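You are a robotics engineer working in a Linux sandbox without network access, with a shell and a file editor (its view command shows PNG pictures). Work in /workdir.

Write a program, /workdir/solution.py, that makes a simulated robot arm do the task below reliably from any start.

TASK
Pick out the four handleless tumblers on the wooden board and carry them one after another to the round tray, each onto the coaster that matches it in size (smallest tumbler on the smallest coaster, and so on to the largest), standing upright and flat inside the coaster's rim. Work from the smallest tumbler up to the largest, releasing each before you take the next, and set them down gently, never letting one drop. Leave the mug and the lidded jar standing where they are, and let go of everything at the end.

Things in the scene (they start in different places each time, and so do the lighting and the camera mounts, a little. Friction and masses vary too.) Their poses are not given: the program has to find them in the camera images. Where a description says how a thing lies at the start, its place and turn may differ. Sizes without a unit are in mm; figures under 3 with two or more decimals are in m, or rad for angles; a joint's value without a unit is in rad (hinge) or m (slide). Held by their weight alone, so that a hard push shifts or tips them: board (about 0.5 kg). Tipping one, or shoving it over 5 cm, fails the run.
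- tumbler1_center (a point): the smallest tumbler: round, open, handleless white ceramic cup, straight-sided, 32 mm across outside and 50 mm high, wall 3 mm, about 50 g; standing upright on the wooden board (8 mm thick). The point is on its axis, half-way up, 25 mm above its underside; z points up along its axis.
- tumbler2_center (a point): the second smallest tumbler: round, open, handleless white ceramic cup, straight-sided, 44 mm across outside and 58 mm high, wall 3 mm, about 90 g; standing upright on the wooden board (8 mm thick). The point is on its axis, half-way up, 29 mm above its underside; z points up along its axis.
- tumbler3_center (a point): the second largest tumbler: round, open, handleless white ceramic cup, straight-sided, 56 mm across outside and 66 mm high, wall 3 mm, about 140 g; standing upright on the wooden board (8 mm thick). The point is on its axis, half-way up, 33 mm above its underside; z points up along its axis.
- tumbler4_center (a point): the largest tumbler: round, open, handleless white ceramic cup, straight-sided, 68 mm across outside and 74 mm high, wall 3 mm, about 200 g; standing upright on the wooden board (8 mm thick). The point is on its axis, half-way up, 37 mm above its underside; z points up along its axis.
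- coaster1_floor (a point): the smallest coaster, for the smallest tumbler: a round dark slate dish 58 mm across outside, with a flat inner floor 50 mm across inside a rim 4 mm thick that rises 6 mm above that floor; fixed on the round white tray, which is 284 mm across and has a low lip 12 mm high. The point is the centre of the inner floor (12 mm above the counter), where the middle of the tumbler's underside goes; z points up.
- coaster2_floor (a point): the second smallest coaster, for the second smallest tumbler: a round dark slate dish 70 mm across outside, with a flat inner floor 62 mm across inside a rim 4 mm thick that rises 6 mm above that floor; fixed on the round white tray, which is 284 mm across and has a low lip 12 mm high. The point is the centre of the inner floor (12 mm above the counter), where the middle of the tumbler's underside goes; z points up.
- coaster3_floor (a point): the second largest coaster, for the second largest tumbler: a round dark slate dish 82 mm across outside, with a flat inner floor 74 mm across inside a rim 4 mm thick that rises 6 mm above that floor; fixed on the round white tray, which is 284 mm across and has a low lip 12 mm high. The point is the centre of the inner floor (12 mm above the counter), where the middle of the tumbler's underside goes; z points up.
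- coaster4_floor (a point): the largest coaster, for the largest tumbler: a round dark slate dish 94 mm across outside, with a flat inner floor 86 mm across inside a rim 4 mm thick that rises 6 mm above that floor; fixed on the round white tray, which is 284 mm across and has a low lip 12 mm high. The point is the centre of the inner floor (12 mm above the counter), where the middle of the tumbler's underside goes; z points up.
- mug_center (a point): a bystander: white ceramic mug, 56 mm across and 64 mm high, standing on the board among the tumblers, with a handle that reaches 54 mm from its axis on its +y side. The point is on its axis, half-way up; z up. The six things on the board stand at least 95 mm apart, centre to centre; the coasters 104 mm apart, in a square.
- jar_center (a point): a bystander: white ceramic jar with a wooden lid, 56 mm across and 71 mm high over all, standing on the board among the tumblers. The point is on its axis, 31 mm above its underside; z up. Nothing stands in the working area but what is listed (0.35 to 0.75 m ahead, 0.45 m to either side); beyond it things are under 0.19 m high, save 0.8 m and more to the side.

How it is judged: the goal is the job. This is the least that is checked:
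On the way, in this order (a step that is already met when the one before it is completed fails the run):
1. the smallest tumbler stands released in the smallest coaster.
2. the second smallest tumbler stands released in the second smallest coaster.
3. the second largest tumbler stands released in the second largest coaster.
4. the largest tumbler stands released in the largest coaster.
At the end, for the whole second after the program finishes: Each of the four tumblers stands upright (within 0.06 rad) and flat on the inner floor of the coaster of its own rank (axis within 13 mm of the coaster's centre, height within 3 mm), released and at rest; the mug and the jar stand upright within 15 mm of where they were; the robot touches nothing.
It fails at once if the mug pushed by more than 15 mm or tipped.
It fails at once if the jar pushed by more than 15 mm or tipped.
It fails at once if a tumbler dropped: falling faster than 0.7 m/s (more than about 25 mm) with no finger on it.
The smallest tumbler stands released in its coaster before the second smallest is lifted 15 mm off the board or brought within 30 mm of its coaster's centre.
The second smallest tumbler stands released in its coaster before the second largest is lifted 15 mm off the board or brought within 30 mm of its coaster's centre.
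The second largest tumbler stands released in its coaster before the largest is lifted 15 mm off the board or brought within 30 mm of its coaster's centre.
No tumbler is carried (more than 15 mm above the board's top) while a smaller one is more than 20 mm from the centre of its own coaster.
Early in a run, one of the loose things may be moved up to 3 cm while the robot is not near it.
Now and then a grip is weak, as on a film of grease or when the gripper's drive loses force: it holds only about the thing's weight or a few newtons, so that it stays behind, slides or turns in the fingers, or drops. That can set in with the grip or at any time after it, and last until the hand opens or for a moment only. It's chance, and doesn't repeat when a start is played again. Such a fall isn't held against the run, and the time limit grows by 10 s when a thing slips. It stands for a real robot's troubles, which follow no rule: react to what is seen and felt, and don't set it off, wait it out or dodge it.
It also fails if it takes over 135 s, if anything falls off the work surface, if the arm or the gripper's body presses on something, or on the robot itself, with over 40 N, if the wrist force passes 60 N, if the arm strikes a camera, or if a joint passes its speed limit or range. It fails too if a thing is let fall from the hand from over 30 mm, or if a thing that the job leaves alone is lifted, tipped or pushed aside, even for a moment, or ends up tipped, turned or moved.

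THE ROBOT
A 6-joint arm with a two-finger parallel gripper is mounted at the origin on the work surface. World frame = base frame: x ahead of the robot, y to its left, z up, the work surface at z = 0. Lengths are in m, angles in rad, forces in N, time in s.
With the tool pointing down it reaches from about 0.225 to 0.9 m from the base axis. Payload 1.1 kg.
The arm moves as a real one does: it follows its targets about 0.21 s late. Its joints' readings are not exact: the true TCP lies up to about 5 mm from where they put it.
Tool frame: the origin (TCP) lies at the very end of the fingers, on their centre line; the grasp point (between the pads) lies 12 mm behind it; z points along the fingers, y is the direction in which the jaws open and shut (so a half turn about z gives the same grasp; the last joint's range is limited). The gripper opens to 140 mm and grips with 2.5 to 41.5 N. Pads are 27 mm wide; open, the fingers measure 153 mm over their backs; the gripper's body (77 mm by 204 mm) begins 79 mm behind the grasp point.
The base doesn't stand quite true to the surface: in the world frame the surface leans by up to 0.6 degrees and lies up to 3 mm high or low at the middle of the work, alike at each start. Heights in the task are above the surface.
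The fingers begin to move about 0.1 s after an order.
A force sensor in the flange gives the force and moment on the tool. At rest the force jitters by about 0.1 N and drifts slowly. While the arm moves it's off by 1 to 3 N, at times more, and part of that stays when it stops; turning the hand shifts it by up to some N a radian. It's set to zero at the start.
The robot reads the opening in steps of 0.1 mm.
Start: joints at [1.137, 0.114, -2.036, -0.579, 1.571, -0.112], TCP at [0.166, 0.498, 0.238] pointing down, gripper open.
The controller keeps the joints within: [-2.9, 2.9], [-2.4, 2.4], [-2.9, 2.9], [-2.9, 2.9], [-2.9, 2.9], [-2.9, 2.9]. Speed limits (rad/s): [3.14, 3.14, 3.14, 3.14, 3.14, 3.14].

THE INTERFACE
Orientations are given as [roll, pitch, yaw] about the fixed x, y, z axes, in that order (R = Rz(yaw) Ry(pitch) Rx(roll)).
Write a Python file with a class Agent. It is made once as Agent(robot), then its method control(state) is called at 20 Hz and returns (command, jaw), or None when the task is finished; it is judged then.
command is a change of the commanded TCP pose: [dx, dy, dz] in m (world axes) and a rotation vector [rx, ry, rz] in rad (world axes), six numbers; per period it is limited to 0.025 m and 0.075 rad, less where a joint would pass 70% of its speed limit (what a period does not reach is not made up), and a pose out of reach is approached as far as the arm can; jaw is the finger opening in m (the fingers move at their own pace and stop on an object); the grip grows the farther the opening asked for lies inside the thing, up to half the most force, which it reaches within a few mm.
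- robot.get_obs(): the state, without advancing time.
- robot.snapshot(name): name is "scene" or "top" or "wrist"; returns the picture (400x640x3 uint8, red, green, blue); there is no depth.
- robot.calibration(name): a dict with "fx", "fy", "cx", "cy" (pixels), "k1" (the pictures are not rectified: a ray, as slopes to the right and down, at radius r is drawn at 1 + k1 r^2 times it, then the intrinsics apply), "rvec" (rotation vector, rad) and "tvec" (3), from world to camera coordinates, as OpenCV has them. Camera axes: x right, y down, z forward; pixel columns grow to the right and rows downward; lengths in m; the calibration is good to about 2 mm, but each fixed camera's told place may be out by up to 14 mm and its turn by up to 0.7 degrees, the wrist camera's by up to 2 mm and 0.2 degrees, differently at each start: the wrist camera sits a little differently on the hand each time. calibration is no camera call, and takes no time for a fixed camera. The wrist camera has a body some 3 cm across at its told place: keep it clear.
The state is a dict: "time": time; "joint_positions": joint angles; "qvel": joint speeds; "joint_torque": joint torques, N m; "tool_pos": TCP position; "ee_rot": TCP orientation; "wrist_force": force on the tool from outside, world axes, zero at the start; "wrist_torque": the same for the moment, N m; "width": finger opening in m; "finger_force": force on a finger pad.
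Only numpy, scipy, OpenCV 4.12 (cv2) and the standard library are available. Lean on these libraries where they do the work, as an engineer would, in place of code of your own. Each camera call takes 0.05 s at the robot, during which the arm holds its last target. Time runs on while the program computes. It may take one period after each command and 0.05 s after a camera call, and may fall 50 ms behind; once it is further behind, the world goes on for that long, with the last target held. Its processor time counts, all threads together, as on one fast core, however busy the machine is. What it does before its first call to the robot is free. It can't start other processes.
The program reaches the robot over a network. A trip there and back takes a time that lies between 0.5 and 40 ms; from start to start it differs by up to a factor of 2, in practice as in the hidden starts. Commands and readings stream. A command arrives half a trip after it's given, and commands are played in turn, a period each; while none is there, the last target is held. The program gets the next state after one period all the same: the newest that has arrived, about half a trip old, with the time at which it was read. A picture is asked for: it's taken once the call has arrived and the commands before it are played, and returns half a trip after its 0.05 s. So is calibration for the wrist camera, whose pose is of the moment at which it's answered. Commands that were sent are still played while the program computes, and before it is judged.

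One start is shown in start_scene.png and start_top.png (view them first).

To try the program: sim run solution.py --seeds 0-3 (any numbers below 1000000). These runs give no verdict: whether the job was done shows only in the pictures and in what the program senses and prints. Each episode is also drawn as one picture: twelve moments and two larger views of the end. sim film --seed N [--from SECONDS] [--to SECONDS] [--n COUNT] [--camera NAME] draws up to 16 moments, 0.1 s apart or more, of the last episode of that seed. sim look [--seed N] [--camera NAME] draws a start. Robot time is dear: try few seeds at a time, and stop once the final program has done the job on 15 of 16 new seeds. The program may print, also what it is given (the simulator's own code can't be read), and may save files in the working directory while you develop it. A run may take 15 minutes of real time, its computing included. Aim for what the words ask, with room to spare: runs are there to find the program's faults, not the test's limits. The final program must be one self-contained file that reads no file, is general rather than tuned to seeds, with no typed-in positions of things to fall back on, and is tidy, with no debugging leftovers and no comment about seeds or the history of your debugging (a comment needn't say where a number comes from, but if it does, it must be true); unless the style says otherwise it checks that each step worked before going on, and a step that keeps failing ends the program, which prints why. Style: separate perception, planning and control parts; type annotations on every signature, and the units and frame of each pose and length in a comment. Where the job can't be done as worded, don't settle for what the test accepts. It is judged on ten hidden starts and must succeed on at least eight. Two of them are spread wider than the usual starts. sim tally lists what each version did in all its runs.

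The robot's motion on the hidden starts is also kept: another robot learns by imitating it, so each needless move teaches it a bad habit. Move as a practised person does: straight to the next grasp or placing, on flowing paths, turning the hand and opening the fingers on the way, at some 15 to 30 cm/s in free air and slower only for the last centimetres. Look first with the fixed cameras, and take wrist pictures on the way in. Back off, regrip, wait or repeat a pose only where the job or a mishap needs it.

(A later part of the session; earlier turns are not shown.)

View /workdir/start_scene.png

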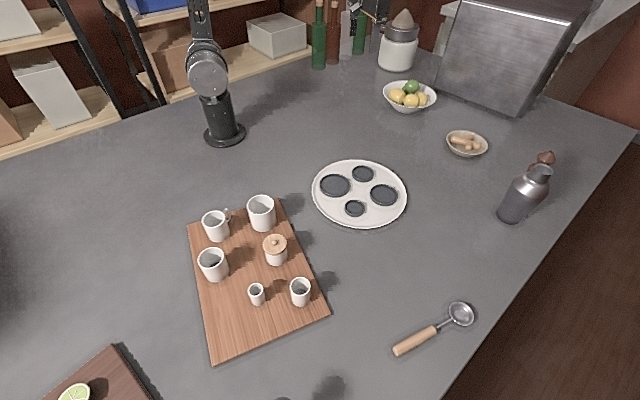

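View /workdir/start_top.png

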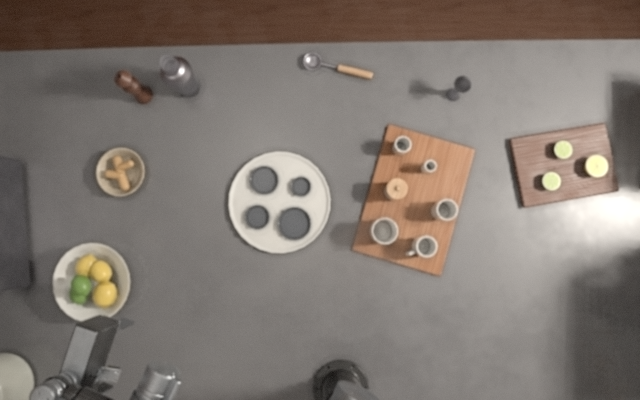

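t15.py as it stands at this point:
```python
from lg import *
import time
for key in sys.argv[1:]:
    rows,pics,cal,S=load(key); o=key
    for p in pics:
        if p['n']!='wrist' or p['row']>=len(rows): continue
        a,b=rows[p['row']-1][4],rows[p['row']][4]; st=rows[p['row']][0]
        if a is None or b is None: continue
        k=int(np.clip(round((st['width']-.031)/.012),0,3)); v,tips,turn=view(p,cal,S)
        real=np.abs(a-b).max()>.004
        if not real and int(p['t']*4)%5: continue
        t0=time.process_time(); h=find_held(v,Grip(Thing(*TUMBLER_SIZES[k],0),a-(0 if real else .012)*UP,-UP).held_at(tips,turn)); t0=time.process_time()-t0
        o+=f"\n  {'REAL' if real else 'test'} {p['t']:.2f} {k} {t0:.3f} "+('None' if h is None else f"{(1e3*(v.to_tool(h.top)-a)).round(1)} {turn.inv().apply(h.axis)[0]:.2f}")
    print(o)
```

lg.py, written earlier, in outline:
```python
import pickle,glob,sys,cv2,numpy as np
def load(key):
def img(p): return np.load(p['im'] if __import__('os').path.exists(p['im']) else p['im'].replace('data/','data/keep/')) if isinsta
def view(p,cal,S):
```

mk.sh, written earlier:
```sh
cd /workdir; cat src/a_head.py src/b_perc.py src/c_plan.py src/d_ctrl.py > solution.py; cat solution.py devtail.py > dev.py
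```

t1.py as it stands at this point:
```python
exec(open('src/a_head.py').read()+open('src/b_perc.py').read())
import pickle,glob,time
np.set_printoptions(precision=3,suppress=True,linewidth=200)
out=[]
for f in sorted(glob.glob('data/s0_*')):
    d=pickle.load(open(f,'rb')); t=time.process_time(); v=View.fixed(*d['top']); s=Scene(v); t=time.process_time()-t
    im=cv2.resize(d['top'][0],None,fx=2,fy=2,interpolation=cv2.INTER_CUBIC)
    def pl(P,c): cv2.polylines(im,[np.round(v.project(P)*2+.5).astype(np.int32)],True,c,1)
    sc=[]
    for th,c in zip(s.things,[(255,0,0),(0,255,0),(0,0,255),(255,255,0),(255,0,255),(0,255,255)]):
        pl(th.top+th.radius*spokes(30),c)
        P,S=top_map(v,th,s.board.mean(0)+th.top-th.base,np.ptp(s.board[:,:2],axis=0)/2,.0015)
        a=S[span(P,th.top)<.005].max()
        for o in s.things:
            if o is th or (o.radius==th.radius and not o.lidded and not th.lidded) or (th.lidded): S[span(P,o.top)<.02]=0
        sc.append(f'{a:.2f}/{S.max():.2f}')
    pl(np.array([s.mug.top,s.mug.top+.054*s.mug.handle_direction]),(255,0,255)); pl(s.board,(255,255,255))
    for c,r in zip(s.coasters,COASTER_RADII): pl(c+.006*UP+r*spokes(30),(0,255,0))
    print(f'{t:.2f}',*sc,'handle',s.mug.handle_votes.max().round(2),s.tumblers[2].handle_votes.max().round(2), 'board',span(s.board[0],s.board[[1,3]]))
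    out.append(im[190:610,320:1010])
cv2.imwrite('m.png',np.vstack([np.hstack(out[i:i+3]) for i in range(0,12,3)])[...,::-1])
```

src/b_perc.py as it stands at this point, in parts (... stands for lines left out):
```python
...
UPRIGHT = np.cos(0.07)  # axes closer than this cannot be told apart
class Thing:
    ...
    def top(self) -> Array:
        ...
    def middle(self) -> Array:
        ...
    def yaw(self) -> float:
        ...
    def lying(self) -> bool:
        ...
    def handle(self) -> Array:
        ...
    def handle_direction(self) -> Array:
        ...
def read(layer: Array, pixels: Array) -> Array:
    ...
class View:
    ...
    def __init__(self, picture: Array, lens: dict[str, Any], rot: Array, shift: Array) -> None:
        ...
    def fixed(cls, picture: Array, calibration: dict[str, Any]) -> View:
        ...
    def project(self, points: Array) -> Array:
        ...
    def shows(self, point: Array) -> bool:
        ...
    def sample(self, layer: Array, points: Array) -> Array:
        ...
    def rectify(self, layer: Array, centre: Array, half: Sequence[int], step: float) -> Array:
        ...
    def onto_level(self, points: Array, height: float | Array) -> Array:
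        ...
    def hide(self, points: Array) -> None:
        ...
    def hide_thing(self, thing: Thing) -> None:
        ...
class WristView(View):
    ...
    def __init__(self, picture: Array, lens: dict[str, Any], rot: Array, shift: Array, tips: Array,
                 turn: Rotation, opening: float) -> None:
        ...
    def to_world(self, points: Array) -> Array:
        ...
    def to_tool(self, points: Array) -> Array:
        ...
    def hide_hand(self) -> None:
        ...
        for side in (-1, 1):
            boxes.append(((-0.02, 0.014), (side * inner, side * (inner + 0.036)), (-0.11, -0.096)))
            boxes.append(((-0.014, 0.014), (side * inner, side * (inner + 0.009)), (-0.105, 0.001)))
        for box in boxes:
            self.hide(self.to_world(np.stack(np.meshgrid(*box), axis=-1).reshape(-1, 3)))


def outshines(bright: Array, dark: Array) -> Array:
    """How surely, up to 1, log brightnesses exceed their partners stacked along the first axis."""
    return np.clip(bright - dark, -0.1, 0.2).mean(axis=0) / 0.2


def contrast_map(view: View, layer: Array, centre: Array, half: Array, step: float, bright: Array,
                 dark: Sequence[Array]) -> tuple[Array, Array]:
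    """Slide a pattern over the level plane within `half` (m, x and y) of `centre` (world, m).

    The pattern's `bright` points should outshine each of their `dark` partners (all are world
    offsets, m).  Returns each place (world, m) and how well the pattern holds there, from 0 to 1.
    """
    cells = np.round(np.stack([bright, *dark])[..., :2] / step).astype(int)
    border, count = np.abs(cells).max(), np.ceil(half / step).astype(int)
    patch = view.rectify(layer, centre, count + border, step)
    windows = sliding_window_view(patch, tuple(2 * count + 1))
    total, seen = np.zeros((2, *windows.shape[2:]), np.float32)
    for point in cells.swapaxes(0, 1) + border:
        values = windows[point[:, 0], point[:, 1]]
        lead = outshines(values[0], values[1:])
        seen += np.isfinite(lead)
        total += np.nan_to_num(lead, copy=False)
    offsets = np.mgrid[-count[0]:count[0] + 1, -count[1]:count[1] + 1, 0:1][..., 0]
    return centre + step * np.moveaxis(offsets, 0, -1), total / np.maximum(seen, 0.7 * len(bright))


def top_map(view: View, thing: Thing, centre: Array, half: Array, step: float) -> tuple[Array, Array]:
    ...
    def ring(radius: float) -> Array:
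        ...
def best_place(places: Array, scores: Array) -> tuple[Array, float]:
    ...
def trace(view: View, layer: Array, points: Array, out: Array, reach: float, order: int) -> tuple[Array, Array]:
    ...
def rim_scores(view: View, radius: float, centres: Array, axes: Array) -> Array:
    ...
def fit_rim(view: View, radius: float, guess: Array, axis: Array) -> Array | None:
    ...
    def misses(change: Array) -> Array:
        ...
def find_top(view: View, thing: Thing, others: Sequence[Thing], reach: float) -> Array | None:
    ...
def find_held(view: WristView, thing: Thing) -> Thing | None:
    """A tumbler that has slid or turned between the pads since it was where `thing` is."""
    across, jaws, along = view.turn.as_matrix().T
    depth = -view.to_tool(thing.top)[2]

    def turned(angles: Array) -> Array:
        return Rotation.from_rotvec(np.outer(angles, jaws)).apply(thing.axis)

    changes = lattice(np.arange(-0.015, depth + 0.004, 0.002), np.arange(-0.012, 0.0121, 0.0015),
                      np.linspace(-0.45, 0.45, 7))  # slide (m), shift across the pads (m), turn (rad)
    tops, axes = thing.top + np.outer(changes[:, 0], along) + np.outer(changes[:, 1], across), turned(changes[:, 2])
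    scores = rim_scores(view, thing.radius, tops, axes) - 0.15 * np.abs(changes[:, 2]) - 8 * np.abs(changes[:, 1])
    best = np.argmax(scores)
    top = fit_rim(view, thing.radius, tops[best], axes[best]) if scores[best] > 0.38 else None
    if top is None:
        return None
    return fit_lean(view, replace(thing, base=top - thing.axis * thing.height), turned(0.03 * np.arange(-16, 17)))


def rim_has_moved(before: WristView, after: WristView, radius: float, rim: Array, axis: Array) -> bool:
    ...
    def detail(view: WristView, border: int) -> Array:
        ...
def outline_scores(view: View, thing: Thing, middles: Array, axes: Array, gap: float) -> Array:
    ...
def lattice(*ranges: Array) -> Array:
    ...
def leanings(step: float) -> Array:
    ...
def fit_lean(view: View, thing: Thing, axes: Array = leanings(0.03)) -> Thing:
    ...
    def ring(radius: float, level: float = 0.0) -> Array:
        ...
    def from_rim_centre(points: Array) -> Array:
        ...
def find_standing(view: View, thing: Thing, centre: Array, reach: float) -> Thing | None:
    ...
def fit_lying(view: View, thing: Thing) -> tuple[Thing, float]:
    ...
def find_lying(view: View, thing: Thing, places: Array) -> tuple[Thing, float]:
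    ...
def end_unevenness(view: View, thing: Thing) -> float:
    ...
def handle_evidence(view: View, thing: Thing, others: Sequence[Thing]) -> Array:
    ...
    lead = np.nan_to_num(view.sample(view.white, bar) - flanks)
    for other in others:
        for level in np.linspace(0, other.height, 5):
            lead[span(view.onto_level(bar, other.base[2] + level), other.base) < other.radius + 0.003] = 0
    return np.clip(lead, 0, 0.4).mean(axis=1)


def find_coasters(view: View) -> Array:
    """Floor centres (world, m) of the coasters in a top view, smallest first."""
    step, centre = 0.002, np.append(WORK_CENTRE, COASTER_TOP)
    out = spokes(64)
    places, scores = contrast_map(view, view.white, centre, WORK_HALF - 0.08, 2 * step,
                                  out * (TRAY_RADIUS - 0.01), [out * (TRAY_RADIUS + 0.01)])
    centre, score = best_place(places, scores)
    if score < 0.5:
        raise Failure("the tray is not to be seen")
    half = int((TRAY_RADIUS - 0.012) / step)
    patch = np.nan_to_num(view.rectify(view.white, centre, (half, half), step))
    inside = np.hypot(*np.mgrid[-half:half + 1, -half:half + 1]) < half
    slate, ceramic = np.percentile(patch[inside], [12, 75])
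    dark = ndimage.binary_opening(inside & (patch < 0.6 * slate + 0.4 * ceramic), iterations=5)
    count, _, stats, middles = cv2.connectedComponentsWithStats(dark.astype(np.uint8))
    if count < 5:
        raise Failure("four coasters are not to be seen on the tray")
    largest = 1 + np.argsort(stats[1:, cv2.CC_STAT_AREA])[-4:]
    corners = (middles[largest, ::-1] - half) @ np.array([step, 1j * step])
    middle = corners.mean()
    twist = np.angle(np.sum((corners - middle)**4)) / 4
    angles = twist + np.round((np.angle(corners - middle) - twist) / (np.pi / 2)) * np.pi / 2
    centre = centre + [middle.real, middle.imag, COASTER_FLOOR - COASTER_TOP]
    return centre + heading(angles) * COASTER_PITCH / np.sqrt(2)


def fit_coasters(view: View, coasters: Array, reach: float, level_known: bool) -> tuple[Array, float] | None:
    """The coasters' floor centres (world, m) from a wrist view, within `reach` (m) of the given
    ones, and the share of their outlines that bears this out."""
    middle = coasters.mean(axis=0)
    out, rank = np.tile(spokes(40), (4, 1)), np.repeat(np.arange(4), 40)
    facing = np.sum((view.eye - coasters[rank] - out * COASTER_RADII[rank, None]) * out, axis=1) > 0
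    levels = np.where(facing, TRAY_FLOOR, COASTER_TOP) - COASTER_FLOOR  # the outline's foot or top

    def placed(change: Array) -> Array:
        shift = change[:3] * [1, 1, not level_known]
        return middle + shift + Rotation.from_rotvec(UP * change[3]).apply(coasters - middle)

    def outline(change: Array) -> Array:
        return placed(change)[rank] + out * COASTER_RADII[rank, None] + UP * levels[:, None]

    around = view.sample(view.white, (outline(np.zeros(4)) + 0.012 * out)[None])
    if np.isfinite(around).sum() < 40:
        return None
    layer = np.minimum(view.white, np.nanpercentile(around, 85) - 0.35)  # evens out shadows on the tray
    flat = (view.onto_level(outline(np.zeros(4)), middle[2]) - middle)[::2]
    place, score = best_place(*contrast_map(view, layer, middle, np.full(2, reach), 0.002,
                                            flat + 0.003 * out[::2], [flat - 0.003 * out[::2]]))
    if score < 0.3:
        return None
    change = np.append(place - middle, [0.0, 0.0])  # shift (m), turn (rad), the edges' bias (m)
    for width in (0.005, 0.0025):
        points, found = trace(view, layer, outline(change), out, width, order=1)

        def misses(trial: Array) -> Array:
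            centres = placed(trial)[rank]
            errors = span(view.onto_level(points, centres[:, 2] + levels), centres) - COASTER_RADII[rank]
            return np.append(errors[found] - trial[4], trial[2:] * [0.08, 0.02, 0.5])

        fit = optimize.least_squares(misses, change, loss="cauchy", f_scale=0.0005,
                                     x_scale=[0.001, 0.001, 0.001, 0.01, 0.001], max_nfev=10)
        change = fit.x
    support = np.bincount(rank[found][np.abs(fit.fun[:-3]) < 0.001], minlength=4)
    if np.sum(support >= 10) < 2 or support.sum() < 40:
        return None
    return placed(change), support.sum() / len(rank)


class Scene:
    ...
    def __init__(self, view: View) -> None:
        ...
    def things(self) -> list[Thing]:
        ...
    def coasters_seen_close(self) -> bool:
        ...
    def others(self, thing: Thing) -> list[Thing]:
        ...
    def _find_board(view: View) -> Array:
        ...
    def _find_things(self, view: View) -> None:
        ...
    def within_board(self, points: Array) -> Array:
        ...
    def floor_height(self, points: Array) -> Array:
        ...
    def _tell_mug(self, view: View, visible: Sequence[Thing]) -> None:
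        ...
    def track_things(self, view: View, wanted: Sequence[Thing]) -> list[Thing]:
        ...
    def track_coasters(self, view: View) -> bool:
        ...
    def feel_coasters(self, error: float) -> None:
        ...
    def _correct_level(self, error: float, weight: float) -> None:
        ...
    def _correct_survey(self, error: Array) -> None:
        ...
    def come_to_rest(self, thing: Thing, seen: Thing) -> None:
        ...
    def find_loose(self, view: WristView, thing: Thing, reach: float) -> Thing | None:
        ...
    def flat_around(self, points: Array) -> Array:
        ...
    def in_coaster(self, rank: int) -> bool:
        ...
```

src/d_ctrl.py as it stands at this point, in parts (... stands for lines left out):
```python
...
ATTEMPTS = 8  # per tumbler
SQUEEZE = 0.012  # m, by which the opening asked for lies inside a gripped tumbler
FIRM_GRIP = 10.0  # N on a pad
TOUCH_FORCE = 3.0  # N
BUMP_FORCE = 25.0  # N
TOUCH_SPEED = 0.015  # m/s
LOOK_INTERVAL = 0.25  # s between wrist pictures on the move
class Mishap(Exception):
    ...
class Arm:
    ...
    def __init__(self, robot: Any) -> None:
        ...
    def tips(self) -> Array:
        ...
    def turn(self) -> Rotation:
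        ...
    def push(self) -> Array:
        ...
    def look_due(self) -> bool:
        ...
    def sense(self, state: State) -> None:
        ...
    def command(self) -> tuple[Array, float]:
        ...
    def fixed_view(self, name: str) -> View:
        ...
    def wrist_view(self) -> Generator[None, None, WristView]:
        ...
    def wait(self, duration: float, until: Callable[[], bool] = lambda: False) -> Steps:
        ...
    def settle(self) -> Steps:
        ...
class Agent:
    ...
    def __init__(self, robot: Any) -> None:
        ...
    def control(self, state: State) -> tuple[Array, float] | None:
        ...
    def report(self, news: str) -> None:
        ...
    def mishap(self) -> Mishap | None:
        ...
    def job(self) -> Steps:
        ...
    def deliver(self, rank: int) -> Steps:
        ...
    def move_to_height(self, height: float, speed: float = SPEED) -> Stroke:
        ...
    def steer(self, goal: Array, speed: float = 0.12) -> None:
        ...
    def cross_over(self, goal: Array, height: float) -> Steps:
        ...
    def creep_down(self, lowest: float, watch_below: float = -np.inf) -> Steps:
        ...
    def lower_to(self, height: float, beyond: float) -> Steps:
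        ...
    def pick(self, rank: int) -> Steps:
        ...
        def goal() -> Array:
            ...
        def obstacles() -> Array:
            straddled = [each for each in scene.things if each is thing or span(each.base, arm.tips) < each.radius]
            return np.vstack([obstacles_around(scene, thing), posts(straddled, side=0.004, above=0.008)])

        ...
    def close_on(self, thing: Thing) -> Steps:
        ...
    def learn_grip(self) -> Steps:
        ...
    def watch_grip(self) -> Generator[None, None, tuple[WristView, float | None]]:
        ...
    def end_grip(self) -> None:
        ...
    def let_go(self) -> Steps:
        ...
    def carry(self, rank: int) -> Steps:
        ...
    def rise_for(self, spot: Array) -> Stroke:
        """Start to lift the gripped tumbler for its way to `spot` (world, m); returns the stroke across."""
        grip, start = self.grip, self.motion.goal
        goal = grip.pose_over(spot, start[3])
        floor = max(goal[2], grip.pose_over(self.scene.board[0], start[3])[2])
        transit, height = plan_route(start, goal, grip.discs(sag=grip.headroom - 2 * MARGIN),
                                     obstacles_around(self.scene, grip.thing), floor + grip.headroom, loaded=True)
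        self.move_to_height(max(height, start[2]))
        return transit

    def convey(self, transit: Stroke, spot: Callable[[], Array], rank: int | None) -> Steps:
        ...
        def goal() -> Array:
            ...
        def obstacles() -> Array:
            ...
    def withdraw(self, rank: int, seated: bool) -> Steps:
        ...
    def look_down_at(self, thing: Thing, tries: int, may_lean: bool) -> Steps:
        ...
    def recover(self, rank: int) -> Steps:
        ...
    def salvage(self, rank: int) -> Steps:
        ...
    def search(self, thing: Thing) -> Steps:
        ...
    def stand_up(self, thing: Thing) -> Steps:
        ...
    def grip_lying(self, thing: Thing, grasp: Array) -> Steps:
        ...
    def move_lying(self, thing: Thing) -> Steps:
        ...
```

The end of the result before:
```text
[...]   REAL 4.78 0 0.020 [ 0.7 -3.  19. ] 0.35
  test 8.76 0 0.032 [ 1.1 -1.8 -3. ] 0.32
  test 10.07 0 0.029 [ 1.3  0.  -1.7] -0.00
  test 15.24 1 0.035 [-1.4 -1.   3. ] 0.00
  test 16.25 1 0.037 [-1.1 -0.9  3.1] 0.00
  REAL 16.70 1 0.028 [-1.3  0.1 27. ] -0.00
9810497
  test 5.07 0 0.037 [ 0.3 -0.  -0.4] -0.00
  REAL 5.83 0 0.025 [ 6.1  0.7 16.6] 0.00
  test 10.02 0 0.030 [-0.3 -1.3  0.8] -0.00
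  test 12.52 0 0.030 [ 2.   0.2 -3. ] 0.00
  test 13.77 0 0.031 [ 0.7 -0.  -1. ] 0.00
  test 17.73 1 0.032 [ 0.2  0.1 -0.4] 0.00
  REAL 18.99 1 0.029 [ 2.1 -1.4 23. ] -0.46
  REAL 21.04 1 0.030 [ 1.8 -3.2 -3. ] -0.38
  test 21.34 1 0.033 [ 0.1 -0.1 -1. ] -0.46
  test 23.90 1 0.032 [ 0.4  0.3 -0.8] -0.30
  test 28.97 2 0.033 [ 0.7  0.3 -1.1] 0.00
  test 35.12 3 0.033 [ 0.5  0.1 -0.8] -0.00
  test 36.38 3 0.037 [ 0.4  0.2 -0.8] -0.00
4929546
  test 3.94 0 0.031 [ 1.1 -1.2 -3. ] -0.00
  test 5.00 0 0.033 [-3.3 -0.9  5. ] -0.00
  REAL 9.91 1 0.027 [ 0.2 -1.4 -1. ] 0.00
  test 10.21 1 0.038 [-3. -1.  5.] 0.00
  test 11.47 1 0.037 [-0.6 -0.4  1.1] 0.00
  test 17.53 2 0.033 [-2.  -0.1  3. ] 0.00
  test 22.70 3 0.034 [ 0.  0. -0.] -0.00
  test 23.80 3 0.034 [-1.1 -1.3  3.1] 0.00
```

```bash
cd /workdir; python3 - <<'E'
s=open('src/b_perc.py').read()
s=s.replace('''    return fit_lean(view, replace(thing, base=top - thing.axis * thing.height), turned(0.03 * np.arange(-16, 17)))''','''    swung = -(top - thing.top) @ across / max(-view.to_tool(top)[2] - PAD_CENTRE, 0.015)  # rad, as the rim tells
    return fit_lean(view, replace(thing, base=top - thing.axis * thing.height),
                    turned(np.linspace(0, np.clip(1.4 * swung, -0.5, 0.5), 16)))''')
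open('src/b_perc.py','w').write(s)
exec(open('src/a_head.py').read())
print(Rotation.from_rotvec([0,.3,0]).apply([0,0,-1]))
E
sh mk.sh; python3 t15.py 1327804 9810497 | grep -v ' -\?0.00$'; rm data/r_*; sim run dev.py --seeds 20-23
```

```text
[-0.29552021  0.         -0.95533649]
1327804
9810497
seed 20: ran (30.71 s, 0.22 s of it while the program computed)
  peaks (forces smoothed over 0.04 s; joint_speed as a share of its limit): {'wrist_N': 10.73, 'joint_speed': 0.23}
  printed:
    log /workdir/data/r_1799226421790660786.pkl
      7.99 s    creep felt=True err=-0.6 above lowest=8.5
      8.39 s    look True lean [0. 0.] off [2.  1.5 0. ]
      8.39 s  tumbler 1 stands in its coaster
     15.52 s    creep felt=True err=-1.2 above lowest=10.3
     15.92 s    look True lean [0. 0.] off [1.6 1.3 0. ]
     15.92 s  tumbler 2 stands in its coaster
     20.98 s    creep felt=True err=1.5 above lowest=16.6
     21.38 s    look True lean [0. 0.] off [1.9 1.3 0. ]
     21.38 s  tumbler 3 stands in its coaster
     28.21 s    creep felt=True err=-1.8 above lowest=17.5
     28.61 s    look True lean [0. 0.] off [ 0.8  1.3 -0. ]
     28.61 s  tumbler 4 stands in its coaster
seed 21: ran (28.33 s, 0.16 s of it while the program computed)
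  peaks (forces smoothed over 0.04 s; joint_speed as a share of its limit): {'wrist_N': 7.69, 'joint_speed': 0.24}
  printed:
    log /workdir/data/r_1799226421794895559.pkl
      6.59 s    creep felt=True err=-2.9 above lowest=7.6
      6.99 s    look True lean [0. 0.] off [ 2.2 -0.3 -0. ]
      6.99 s  tumbler 1 stands in its coaster
     13.07 s    creep felt=True err=1.5 above lowest=12.6
     13.47 s    look True lean [0. 0.] off [ 2.3 -0.1 -0. ]
     13.47 s  tumbler 2 stands in its coaster
     19.15 s    creep felt=True err=-0.3 above lowest=14.7
     19.55 s    look True lean [0. 0.] off [ 1.4  0.6 -0. ]
     19.55 s  tumbler 3 stands in its coaster
     25.82 s    creep felt=True err=0.7 above lowest=19.8
     26.23 s    look True lean [0. 0.] off [ 1.5 -0.1  0. ]
     26.23 s  tumbler 4 stands in its coaster
seed 22: ran (31.25 s, 0.12 s of it while the program computed)
  peaks (forces smoothed over 0.04 s; joint_speed as a share of its limit): {'wrist_N': 9.4, 'joint_speed': 0.22}
  printed:
    log /workdir/data/r_1799226421787818514.pkl
      8.91 s    creep felt=True err=-1.7 above lowest=8.2
      9.31 s    look True lean [0. 0.] off [ 2.2  1.4 -0. ]
      9.31 s  tumbler 1 stands in its coaster
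     15.94 s    creep felt=True err=0.7 above lowest=11.5
     16.34 s    look True lean [0. 0.] off [2.4 1.  0. ]
     16.34 s  tumbler 2 stands in its coaster
     22.48 s    creep felt=True err=-0.6 above lowest=15.0
     22.88 s    look True lean [0. 0.] off [1.3 1.2 0. ]
     22.88 s  tumbler 3 stands in its coaster
     28.75 s    creep felt=True err=1.1 above lowest=20.3
     29.15 s    look True lean [0. 0.] off [2.5 0.5 0. ]
     29.15 s  tumbler 4 stands in its coaster
seed 23: ran (1.35 s)
  peaks (forces smoothed over 0.04 s; joint_speed as a share of its limit): {'wrist_N': 0.02, 'joint_speed': 0.0}
  printed:
    log /workdir/data/r_1799226421841180552.pkl
    Stopped: four coasters are not to be seen on the tray
seed 20 drawn, picture: /workdir/pics/film_38_20.png
seed 21 drawn, picture: /workdir/pics/film_38_21.png
seed 22 drawn, picture: /workdir/pics/film_38_22.png
4 run
```

```bash
cd /workdir; sim look --seed 23 --camera top; cat > plot.py <<'E'
from lg import *
im=np.full((330*len(sys.argv[1:]),1900,3),255,np.uint8)
for n,key in enumerate(sys.argv[1:]):
    rows,pics,cal,S=load(key); T=np.array(sorted(S)); P=np.array([S[t]['tool_pos'] for t in T]); V=np.gradient(P,T,axis=0)
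    def pl(y,c): cv2.polylines(im,[np.c_[T*60,330*n+320-y*1000].astype(np.int32)],False,c,1,cv2.LINE_AA)
    for g in (0,.1,.2,.3): pl(T*0+g,(220,220,220))
    pl(np.linalg.norm(V,axis=1),(0,0,0)); pl(P[:,2],(255,0,0)); pl(np.array([S[t]['width'] for t in T]),(0,160,0)); pl(np.array([S[t]['ee_rot'][2] for t in T])*.05+.2,(0,0,255))
    print('max cpu',sorted([round(r[3],3) for r in rows])[-5:], 'pics',len(pics))
    cl=[]
    for st,pose,jaw,cpu,rim,th,co,hd in rows:
        if th is None: continue
        things=[Thing(*sz,b) for sz,b in zip([*TUMBLER_SIZES,MUG_SIZE,JAR_SIZE],th)]; things.append(Thing(.013,.064,th[4]+.041*hd))
        d=hand_discs(st['width']); p=np.r_[st['tool_pos'],st['ee_rot'][2],0][None]
        c=clearances(p,d,posts(things,0,0))[0]
        k=int(np.clip(round((st['width']-.031)/.012),0,3))
        if rim is not None: c=clearances(p,Grip(things[k],rim,-UP).discs(),posts(things,0,0))[0]
        c[:4][(span(np.array(th[:4]),st['tool_pos'])<.004)|((np.arange(4)==k)&(rim is not None))]=1
        cl.append((c.min(),st['time'],c.argmin()))
    print([(round(1e3*a,1),round(t,2),int(i)) for a,t,i in sorted(cl)[:8]])
cv2.imwrite('m.png',im)
E
python3 plot.py 0660786 4895559 7818514
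```

View /workdir/m.png

View /workdir/pics/look_9.png

```text
picture: /workdir/pics/look_9.png
max cpu [0.029, 0.03, 0.033, 0.048, 0.166] pics 70
[(np.float64(7.7), 17.72, 2), (np.float64(8.1), 8.54, 0), (np.float64(8.1), 8.59, 0), (np.float64(8.9), 8.64, 0), (np.float64(9.7), 16.22, 1), (np.float64(9.8), 23.53, 3), (np.float64(10.6), 17.67, 2), (np.float64(10.8), 23.48, 3)]
max cpu [0.03, 0.032, 0.038, 0.038, 0.157] pics 65
[(np.float64(5.2), 21.76, 3), (np.float64(7.8), 21.81, 3), (np.float64(7.9), 9.15, 1), (np.float64(8.0), 13.72, 1), (np.float64(9.1), 13.78, 1), (np.float64(11.9), 13.82, 1), (np.float64(15.3), 17.34, 4), (np.float64(15.8), 15.48, 2)]
max cpu [0.029, 0.03, 0.033, 0.035, 0.112] pics 69
[(np.float64(7.4), 9.56, 0), (np.float64(7.8), 16.59, 1), (np.float64(8.8), 18.35, 2), (np.float64(9.4), 16.64, 1), (np.float64(10.5), 18.3, 2), (np.float64(11.3), 16.69, 1), (np.float64(13.5), 20.01, 3), (np.float64(13.8), 11.97, 1)]
```

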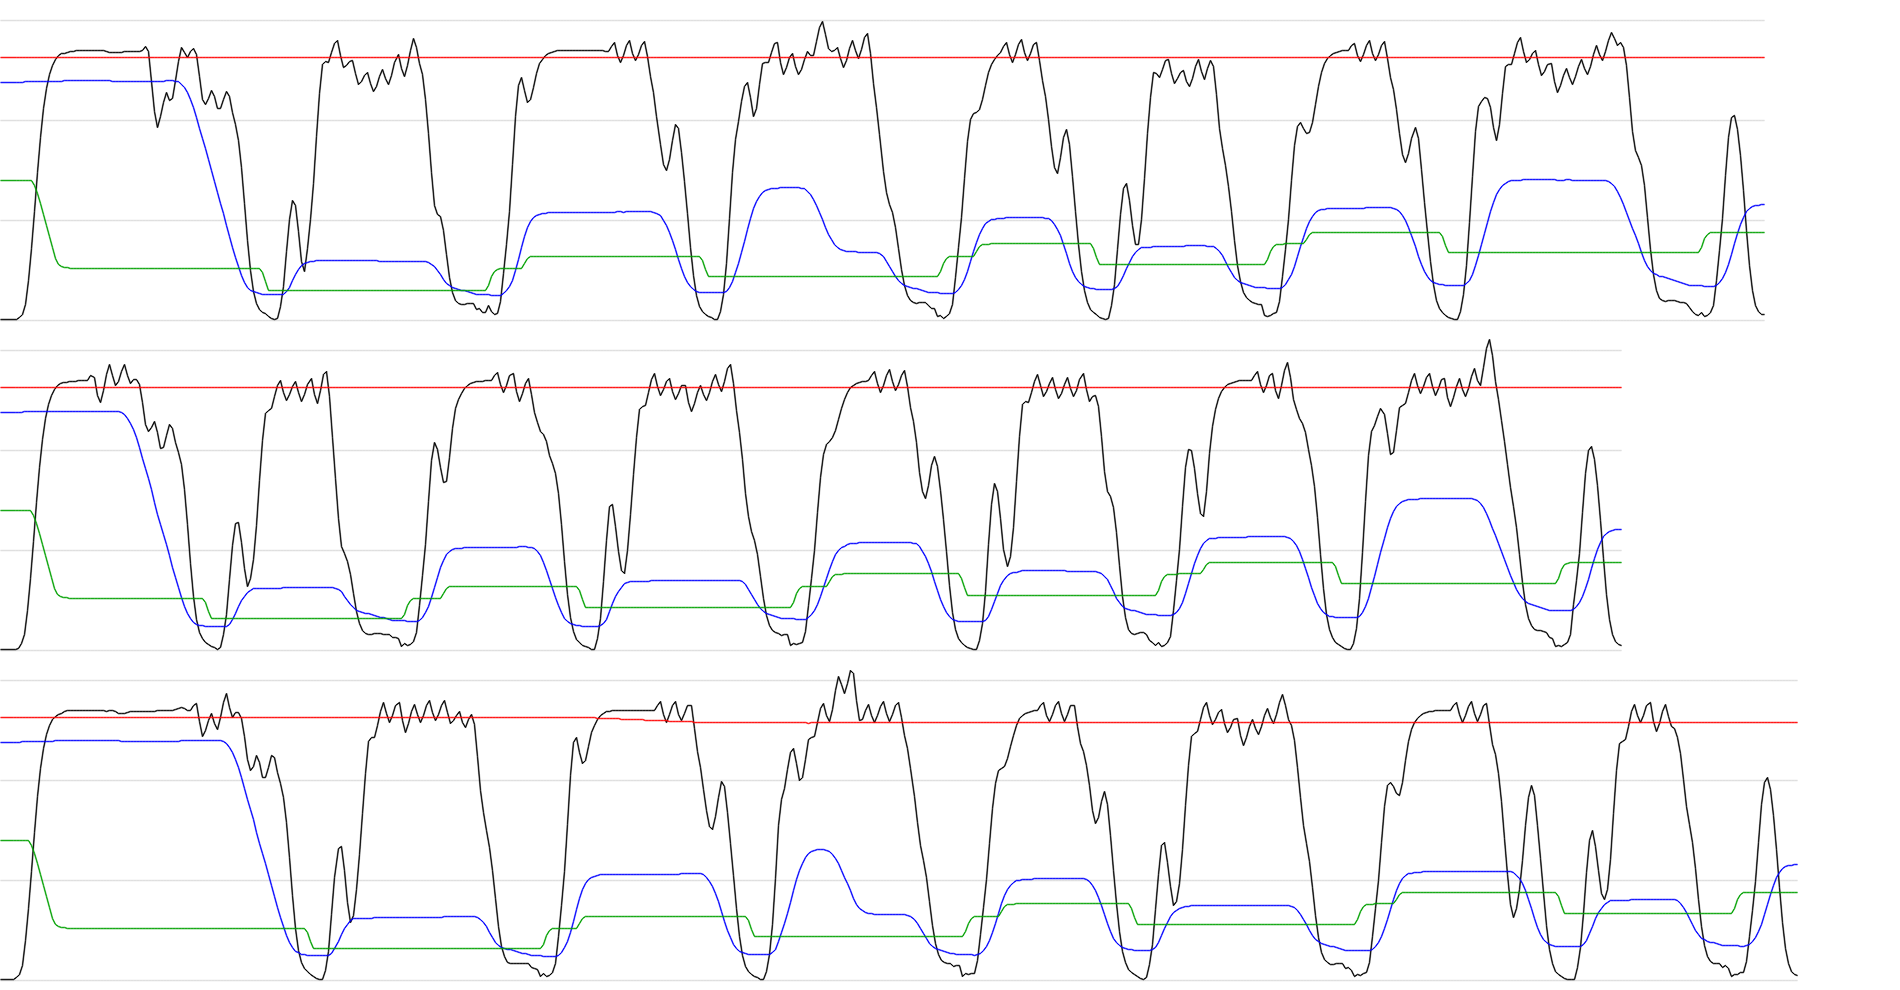

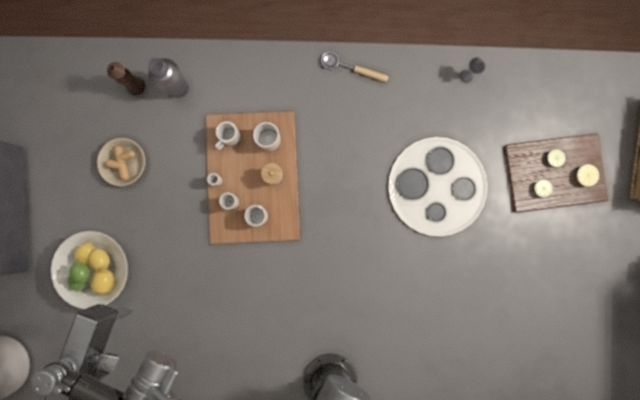

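```bash
cd /workdir; python3 - <<'E'
s=open('src/b_perc.py').read()
i=s.index('def find_coasters'); j=s.index('def fit_coasters')
s=s[:i]+'''def find_coasters(view: View) -> Array:
    """Floor centres (world, m) of the coasters in a top view, smallest first."""
    out = spokes(48)
    centre, _ = best_place(*contrast_map(view, view.white, np.append(WORK_CENTRE, COASTER_TOP), WORK_HALF - 0.08,
                                         0.004, out * (TRAY_RADIUS - 0.007), [out * (TRAY_RADIUS + 0.005)]))
    step, half = 0.0015, 0.09
    maps = [contrast_map(view, view.white, centre, np.full(2, half), step, out * (radius + 0.003),
                         [out * (radius - 0.003)], full=0.5) for radius in COASTER_RADII]
    shifts = np.linspace(-0.009, 0.009, 10)
    trials = lattice(shifts, shifts, np.radians(np.arange(0, 90, 1.5)))  # of the square: x, y (m), turn (rad)
    corners = (centre + (trials * [1, 1, 0])[:, None]
               + heading(trials[:, 2:] + np.arange(4) * np.pi / 2) * COASTER_PITCH / np.sqrt(2))
    cells = np.moveaxis((corners - maps[0][0][0, 0])[..., :2] / step, -1, 0)
    scores = np.stack([ndimage.map_coordinates(each, cells, order=1) for _, each in maps], axis=1)
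    best = np.argmax(scores.max(axis=1).sum(axis=1))
    ranks, places = optimize.linear_sum_assignment(scores[best], maximize=True)
    if scores[best, ranks, places].mean() < 0.25:
        raise Failure("the tray with its four coasters is not to be seen")
    return corners[best, places] + UP * (COASTER_FLOOR - COASTER_TOP)


'''+s[j:]
s=s.replace('''def outshines(bright: Array, dark: Array) -> Array:
    """How surely, up to 1, log brightnesses exceed their partners stacked along the first axis."""
    return np.clip(bright - dark, -0.1, 0.2).mean(axis=0) / 0.2''','''def outshines(bright: Array, dark: Array, full: float = 0.2) -> Array:
    """How surely log brightnesses exceed their partners stacked along the first axis: 1 for a lead of `full`."""
    return np.clip(bright - dark, -full / 2, full).mean(axis=0) / full''')
s=s.replace("dark: Sequence[Array]) -> tuple","dark: Sequence[Array], full: float = 0.2) -> tuple").replace("outshines(values[0], values[1:])","outshines(values[0], values[1:], full)")
s=s.replace("    if scores[best, ranks","    global DBG; DBG=scores[best][:,places]\n    if scores[best, ranks")
open('src/b_perc.py','w').write(s)
s=open('src/d_ctrl.py').read()
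s=s.replace('''        self.move_to_height(max(height, start[2]))
        return transit''','''        rise = max(height - start[2], 0.0)
        self.motion.begin(Stroke(lift(rise), speed=np.clip(rise / 0.45, 0.07, SPEED)))
        return transit''').replace("side=0.004, above=0.008","side=0.005, above=0.01")
open('src/d_ctrl.py','w').write(s)
E
sh mk.sh; mkdir -p looks; time (for s in 23 $(seq 1000 1059); do p=$(sim look --seed $s --camera top | sed 's/picture: //'); mv $p looks/$s.png; done); cat > t16.py <<'E'
import lg
from lg import *
D=[pickle.load(open(f,'rb')) for f in sorted(glob.glob('data/s0_*'))]
cal=dict(D[0]['top'][1]); cal['rvec']=np.mean([d['top'][1]['rvec'] for d in D],0); cal['tvec']=np.mean([d['top'][1]['tvec'] for d in D],0)
I=[]
for f in sorted(glob.glob('looks/*.png')):
    im=cv2.imread(f)[...,::-1].copy(); v=View.fixed(im,cal)
    try: s=Scene(v)
    except Failure as e: print(f,'FAIL',e); continue
    def pl(P,c): cv2.polylines(im,[np.round(v.project(P)).astype(np.int32)],True,c,1)
    sc=[]
    for th,c in zip(s.things,[(255,0,0),(0,255,0),(0,0,255),(255,255,0),(255,0,255),(0,255,255)]):
        pl(th.top+(th.radius+.005)*spokes(30),c)
        P,S=top_map(v,th,s.board.mean(0)+th.top-th.base,np.ptp(s.board[:,:2],axis=0)/2,.0015)
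        a=S[span(P,th.top)<.005].max()
        for o in s.things:
            if o is th or (o.radius==th.radius and not o.lidded and not th.lidded) or (th.lidded): S[span(P,o.top)<(.056 if th.lidded else .02)]=0
        S[s.within_board(P)<0]=0
        sc.append(a-S.max())
    pl(s.board,(255,255,255))
    for c,r in zip(s.coasters,COASTER_RADII): pl(c+.006*UP+r*spokes(30),(0,255,0))
    d=lg.DBG; m=min(d[i,i]+d[j,j]-d[i,j]-d[j,i] for i in range(4) for j in range(i))
    dm=min(span(a.base,b.base)-a.radius-b.radius for a in s.things for b in s.others(a))
    print(f[6:-4],np.round(sc,2),'handle',s.mug.handle.max().round(2),s.tumblers[2].handle.max().round(2),'board',np.sort(span(s.board[0],s.board[[1,3]])).round(2),'coast',np.diag(d).min().round(2),round(m,2),'gap',round(dm,3))
    I.append(im[90:310,160:520])
sheet(I[:30],5); sheet(I[30:60],5,'/workdir/m1.png')
E
python3 t16.py
```

View /workdir/m.png

```text
1000 [0.49 0.48 0.52 0.6  0.51 0.03] handle 0.4 0.07 board [0.26 0.37] coast 0.78 0.97 gap 0.038
1001 [0.43 0.44 0.57 0.46 0.53 0.28] handle 0.4 0.04 board [0.27 0.38] coast 0.57 0.92 gap 0.037
1002 [0.47 0.49 0.46 0.67 0.39 0.38] handle 0.4 0.03 board [0.26 0.38] coast 0.8 1.04 gap 0.044
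1003 [0.52 0.48 0.44 0.52 0.5  0.03] handle 0.4 0.09 board [0.27 0.38] coast 0.73 1.16 gap 0.036
1004 [0.38 0.39 0.38 0.35 0.45 0.2 ] handle 0.4 0.1 board [0.26 0.38] coast 0.79 1.24 gap 0.033
1005 [0.38 0.37 0.51 0.53 0.41 0.1 ] handle 0.29 0.04 board [0.27 0.38] coast 0.67 1.17 gap 0.038
1006 [0.51 0.51 0.53 0.52 0.53 0.16] handle 0.4 0.08 board [0.26 0.38] coast 0.72 1.08 gap 0.037
1007 [0.56 0.4  0.58 0.63 0.49 0.26] handle 0.38 0.04 board [0.26 0.38] coast 0.73 0.94 gap 0.036
1008 [0.46 0.43 0.46 0.59 0.4  0.36] handle 0.4 0.06 board [0.26 0.37] coast 0.81 1.21 gap 0.04
1009 [0.45 0.43 0.55 0.42 0.41 0.21] handle 0.4 0.02 board [0.27 0.38] coast 0.8 1.29 gap 0.035
1010 [0.42 0.51 0.58 0.6  0.53 0.2 ] handle 0.4 0.06 board [0.26 0.38] coast 0.64 0.94 gap 0.035
1011 [0.47 0.47 0.46 0.66 0.49 0.23] handle 0.36 0.08 board [0.26 0.38] coast 0.74 0.96 gap 0.036
1012 [0.38 0.37 0.45 0.51 0.44 0.4 ] handle 0.39 0.06 board [0.26 0.38] coast 0.75 1.11 gap 0.039
1013 [0.46 0.37 0.54 0.56 0.42 0.34] handle 0.4 0.03 board [0.27 0.38] coast 0.68 1.04 gap 0.036
1014 [0.42 0.47 0.57 0.59 0.46 0.27] handle 0.4 0.04 board [0.26 0.38] coast 0.79 1.07 gap 0.036
1015 [0.5  0.53 0.54 0.49 0.49 0.29] handle 0.4 0.08 board [0.26 0.38] coast 0.75 1.14 gap 0.031
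1016 [0.36 0.24 0.29 0.43 0.33 0.23] handle 0.4 0.03 board [0.26 0.37] coast 0.64 1.02 gap 0.035
1017 [0.47 0.35 0.5  0.48 0.33 0.07] handle 0.4 0.03 board [0.26 0.38] coast 0.63 1.02 gap 0.013
1018 [0.45 0.26 0.39 0.47 0.48 0.09] handle 0.38 0.04 board [0.26 0.37] coast 0.79 1.15 gap 0.033
1019 [0.51 0.52 0.62 0.6  0.61 0.25] handle 0.4 0.04 board [0.26 0.38] coast 0.64 0.94 gap 0.042
1020 [0.44 0.41 0.47 0.55 0.52 0.05] handle 0.4 0.05 board [0.26 0.38] coast 0.72 1.03 gap 0.007
1021 [0.49 0.48 0.49 0.61 0.53 0.32] handle 0.4 0.07 board [0.27 0.38] coast 0.71 0.96 gap 0.036
1022 [0.5  0.59 0.58 0.61 0.53 0.26] handle 0.4 0.02 board [0.26 0.38] coast 0.73 1.15 gap 0.034
1023 [0.5  0.45 0.47 0.57 0.46 0.2 ] handle 0.3 0.04 board [0.26 0.38] coast 0.78 1.17 gap 0.036
1024 [0.52 0.37 0.45 0.57 0.33 0.44] handle 0.37 0.04 board [0.26 0.37] coast 0.7 1.02 gap 0.043
1025 [0.45 0.43 0.53 0.62 0.48 0.05] handle 0.4 0.03 board [0.26 0.38] coast 0.78 1.11 gap 0.036
1026 [0.46 0.52 0.56 0.63 0.49 0.5 ] handle 0.4 0.03 board [0.26 0.37] coast 0.76 1.07 gap 0.039
1027 [0.51 0.43 0.46 0.62 0.49 0.14] handle 0.4 0.07 board [0.26 0.38] coast 0.66 0.8 gap 0.028
1028 [0.41 0.45 0.55 0.52 0.51 0.04] handle 0.4 0.05 board [0.26 0.38] coast 0.7 1.04 gap 0.044
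1029 [0.46 0.48 0.53 0.55 0.48 0.26] handle 0.4 0.03 board [0.27 0.38] coast 0.62 0.93 gap 0.034
1030 [0.5  0.5  0.42 0.46 0.51 0.34] handle 0.4 0.04 board [0.26 0.38] coast 0.6 0.98 gap 0.036
1031 [0.52 0.37 0.53 0.54 0.49 0.28] handle 0.39 0.05 board [0.26 0.37] coast 0.68 0.96 gap 0.038
1032 [0.53 0.52 0.54 0.58 0.5  0.36] handle 0.4 0.06 board [0.26 0.38] coast 0.74 1.05 gap 0.04
1033 [0.5  0.43 0.53 0.51 0.4  0.33] handle 0.4 0.06 board [0.27 0.38] coast 0.76 1.26 gap 0.058
1034 [0.47 0.37 0.52 0.47 0.34 0.18] handle 0.39 0.03 board [0.26 0.38] coast 0.71 1.04 gap 0.033
1035 [0.47 0.45 0.49 0.41 0.51 0.34] handle 0.4 0.07 board [0.26 0.38] coast 0.66 1.09 gap 0.035
1036 [0.53 0.47 0.45 0.46 0.5  0.11] handle 0.4 0.07 board [0.27 0.38] coast 0.62 0.87 gap 0.037
1037 [0.4  0.37 0.23 0.51 0.21 0.32] handle 0.4 0.09 board [0.26 0.38] coast 0.75 1.13 gap 0.03
1038 [0.5  0.57 0.54 0.6  0.51 0.32] handle 0.4 0.03 board [0.26 0.38] coast 0.77 1.0 gap 0.041
1039 [0.45 0.41 0.42 0.35 0.26 0.43] handle 0.4 0.02 board [0.26 0.37] coast 0.75 1.14 gap 0.037
1040 [0.54 0.49 0.52 0.54 0.48 0.29] handle 0.4 0.02 board [0.26 0.38] coast 0.71 1.09 gap 0.034
1041 [0.33 0.39 0.45 0.45 0.41 0.12] handle 0.4 0.05 board [0.26 0.37] coast 0.66 0.88 gap 0.038
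1042 [0.44 0.36 0.53 0.56 0.47 0.1 ] handle 0.4 0.05 board [0.26 0.38] coast 0.74 0.9 gap 0.04
1043 [0.5  0.45 0.47 0.53 0.34 0.02] handle 0.15 0.07 board [0.26 0.37] coast 0.75 0.94 gap 0.035
1044 [0.47 0.47 0.49 0.44 0.47 0.12] handle 0.4 0.04 board [0.26 0.38] coast 0.76 1.24 gap 0.033
1045 [0.44 0.28 0.4  0.27 0.29 0.25] handle 0.4 0.05 board [0.26 0.37] coast 0.77 1.2 gap 0.031
1046 [0.36 0.51 0.56 0.49 0.45 0.24] handle 0.39 0.08 board [0.27 0.38] coast 0.74 1.08 gap 0.054
1047 [0.46 0.34 0.45 0.55 0.41 0.14] handle 0.23 0.06 board [0.26 0.38] coast 0.75 1.19 gap 0.028
1048 [0.44 0.4  0.47 0.53 0.4  0.45] handle 0.4 0.03 board [0.26 0.38] coast 0.81 1.34 gap 0.039
1049 [0.41 0.31 0.49 0.49 0.26 0.3 ] handle 0.4 0.02 board [0.26 0.38] coast 0.77 1.21 gap 0.039
1050 [0.36 0.34 0.46 0.48 0.41 0.32] handle 0.4 0.05 board [0.26 0.38] coast 0.77 1.21 gap 0.043
1051 [0.54 0.5  0.5  0.67 0.48 0.38] handle 0.4 0.04 board [0.27 0.38] coast 0.8 1.18 gap 0.048
1052 [0.4  0.39 0.36 0.43 0.36 0.39] handle 0.4 0.08 board [0.26 0.37] coast 0.82 1.33 gap 0.035
1053 [0.49 0.49 0.52 0.45 0.45 0.28] handle 0.39 0.02 board [0.27 0.38] coast 0.52 0.77 gap 0.034
1054 [0.5  0.48 0.44 0.54 0.41 0.46] handle 0.4 0.1 board [0.26 0.37] coast 0.66 1.21 gap 0.042
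1055 [0.54 0.53 0.51 0.62 0.43 0.28] handle 0.4 0.05 board [0.27 0.38] coast 0.71 1.02 gap 0.031
1056 [0.51 0.5  0.55 0.56 0.46 0.42] handle 0.4 0.03 board [0.26 0.38] coast 0.66 1.01 gap 0.031
1057 [0.42 0.37 0.3  0.32 0.32 0.15] handle 0.4 0.03 board [0.26 0.37] coast 0.73 1.16 gap 0.032
1058 [0.33 0.23 0.38 0.44 0.32 0.15] handle 0.4 0.03 board [0.26 0.37] coast 0.69 0.83 gap 0.036
1059 [0.39 0.45 0.45 0.47 0.34 0.14] handle 0.39 0.03 board [0.26 0.38] coast 0.72 0.97 gap 0.042
23 [0.41 0.35 0.45 0.39 0.37 0.28] handle 0.15 0.07 board [0.26 0.37] coast 0.67 1.3 gap 0.034

real	2m18.944s
user	0m1.656s
sys	0m0.409s
```

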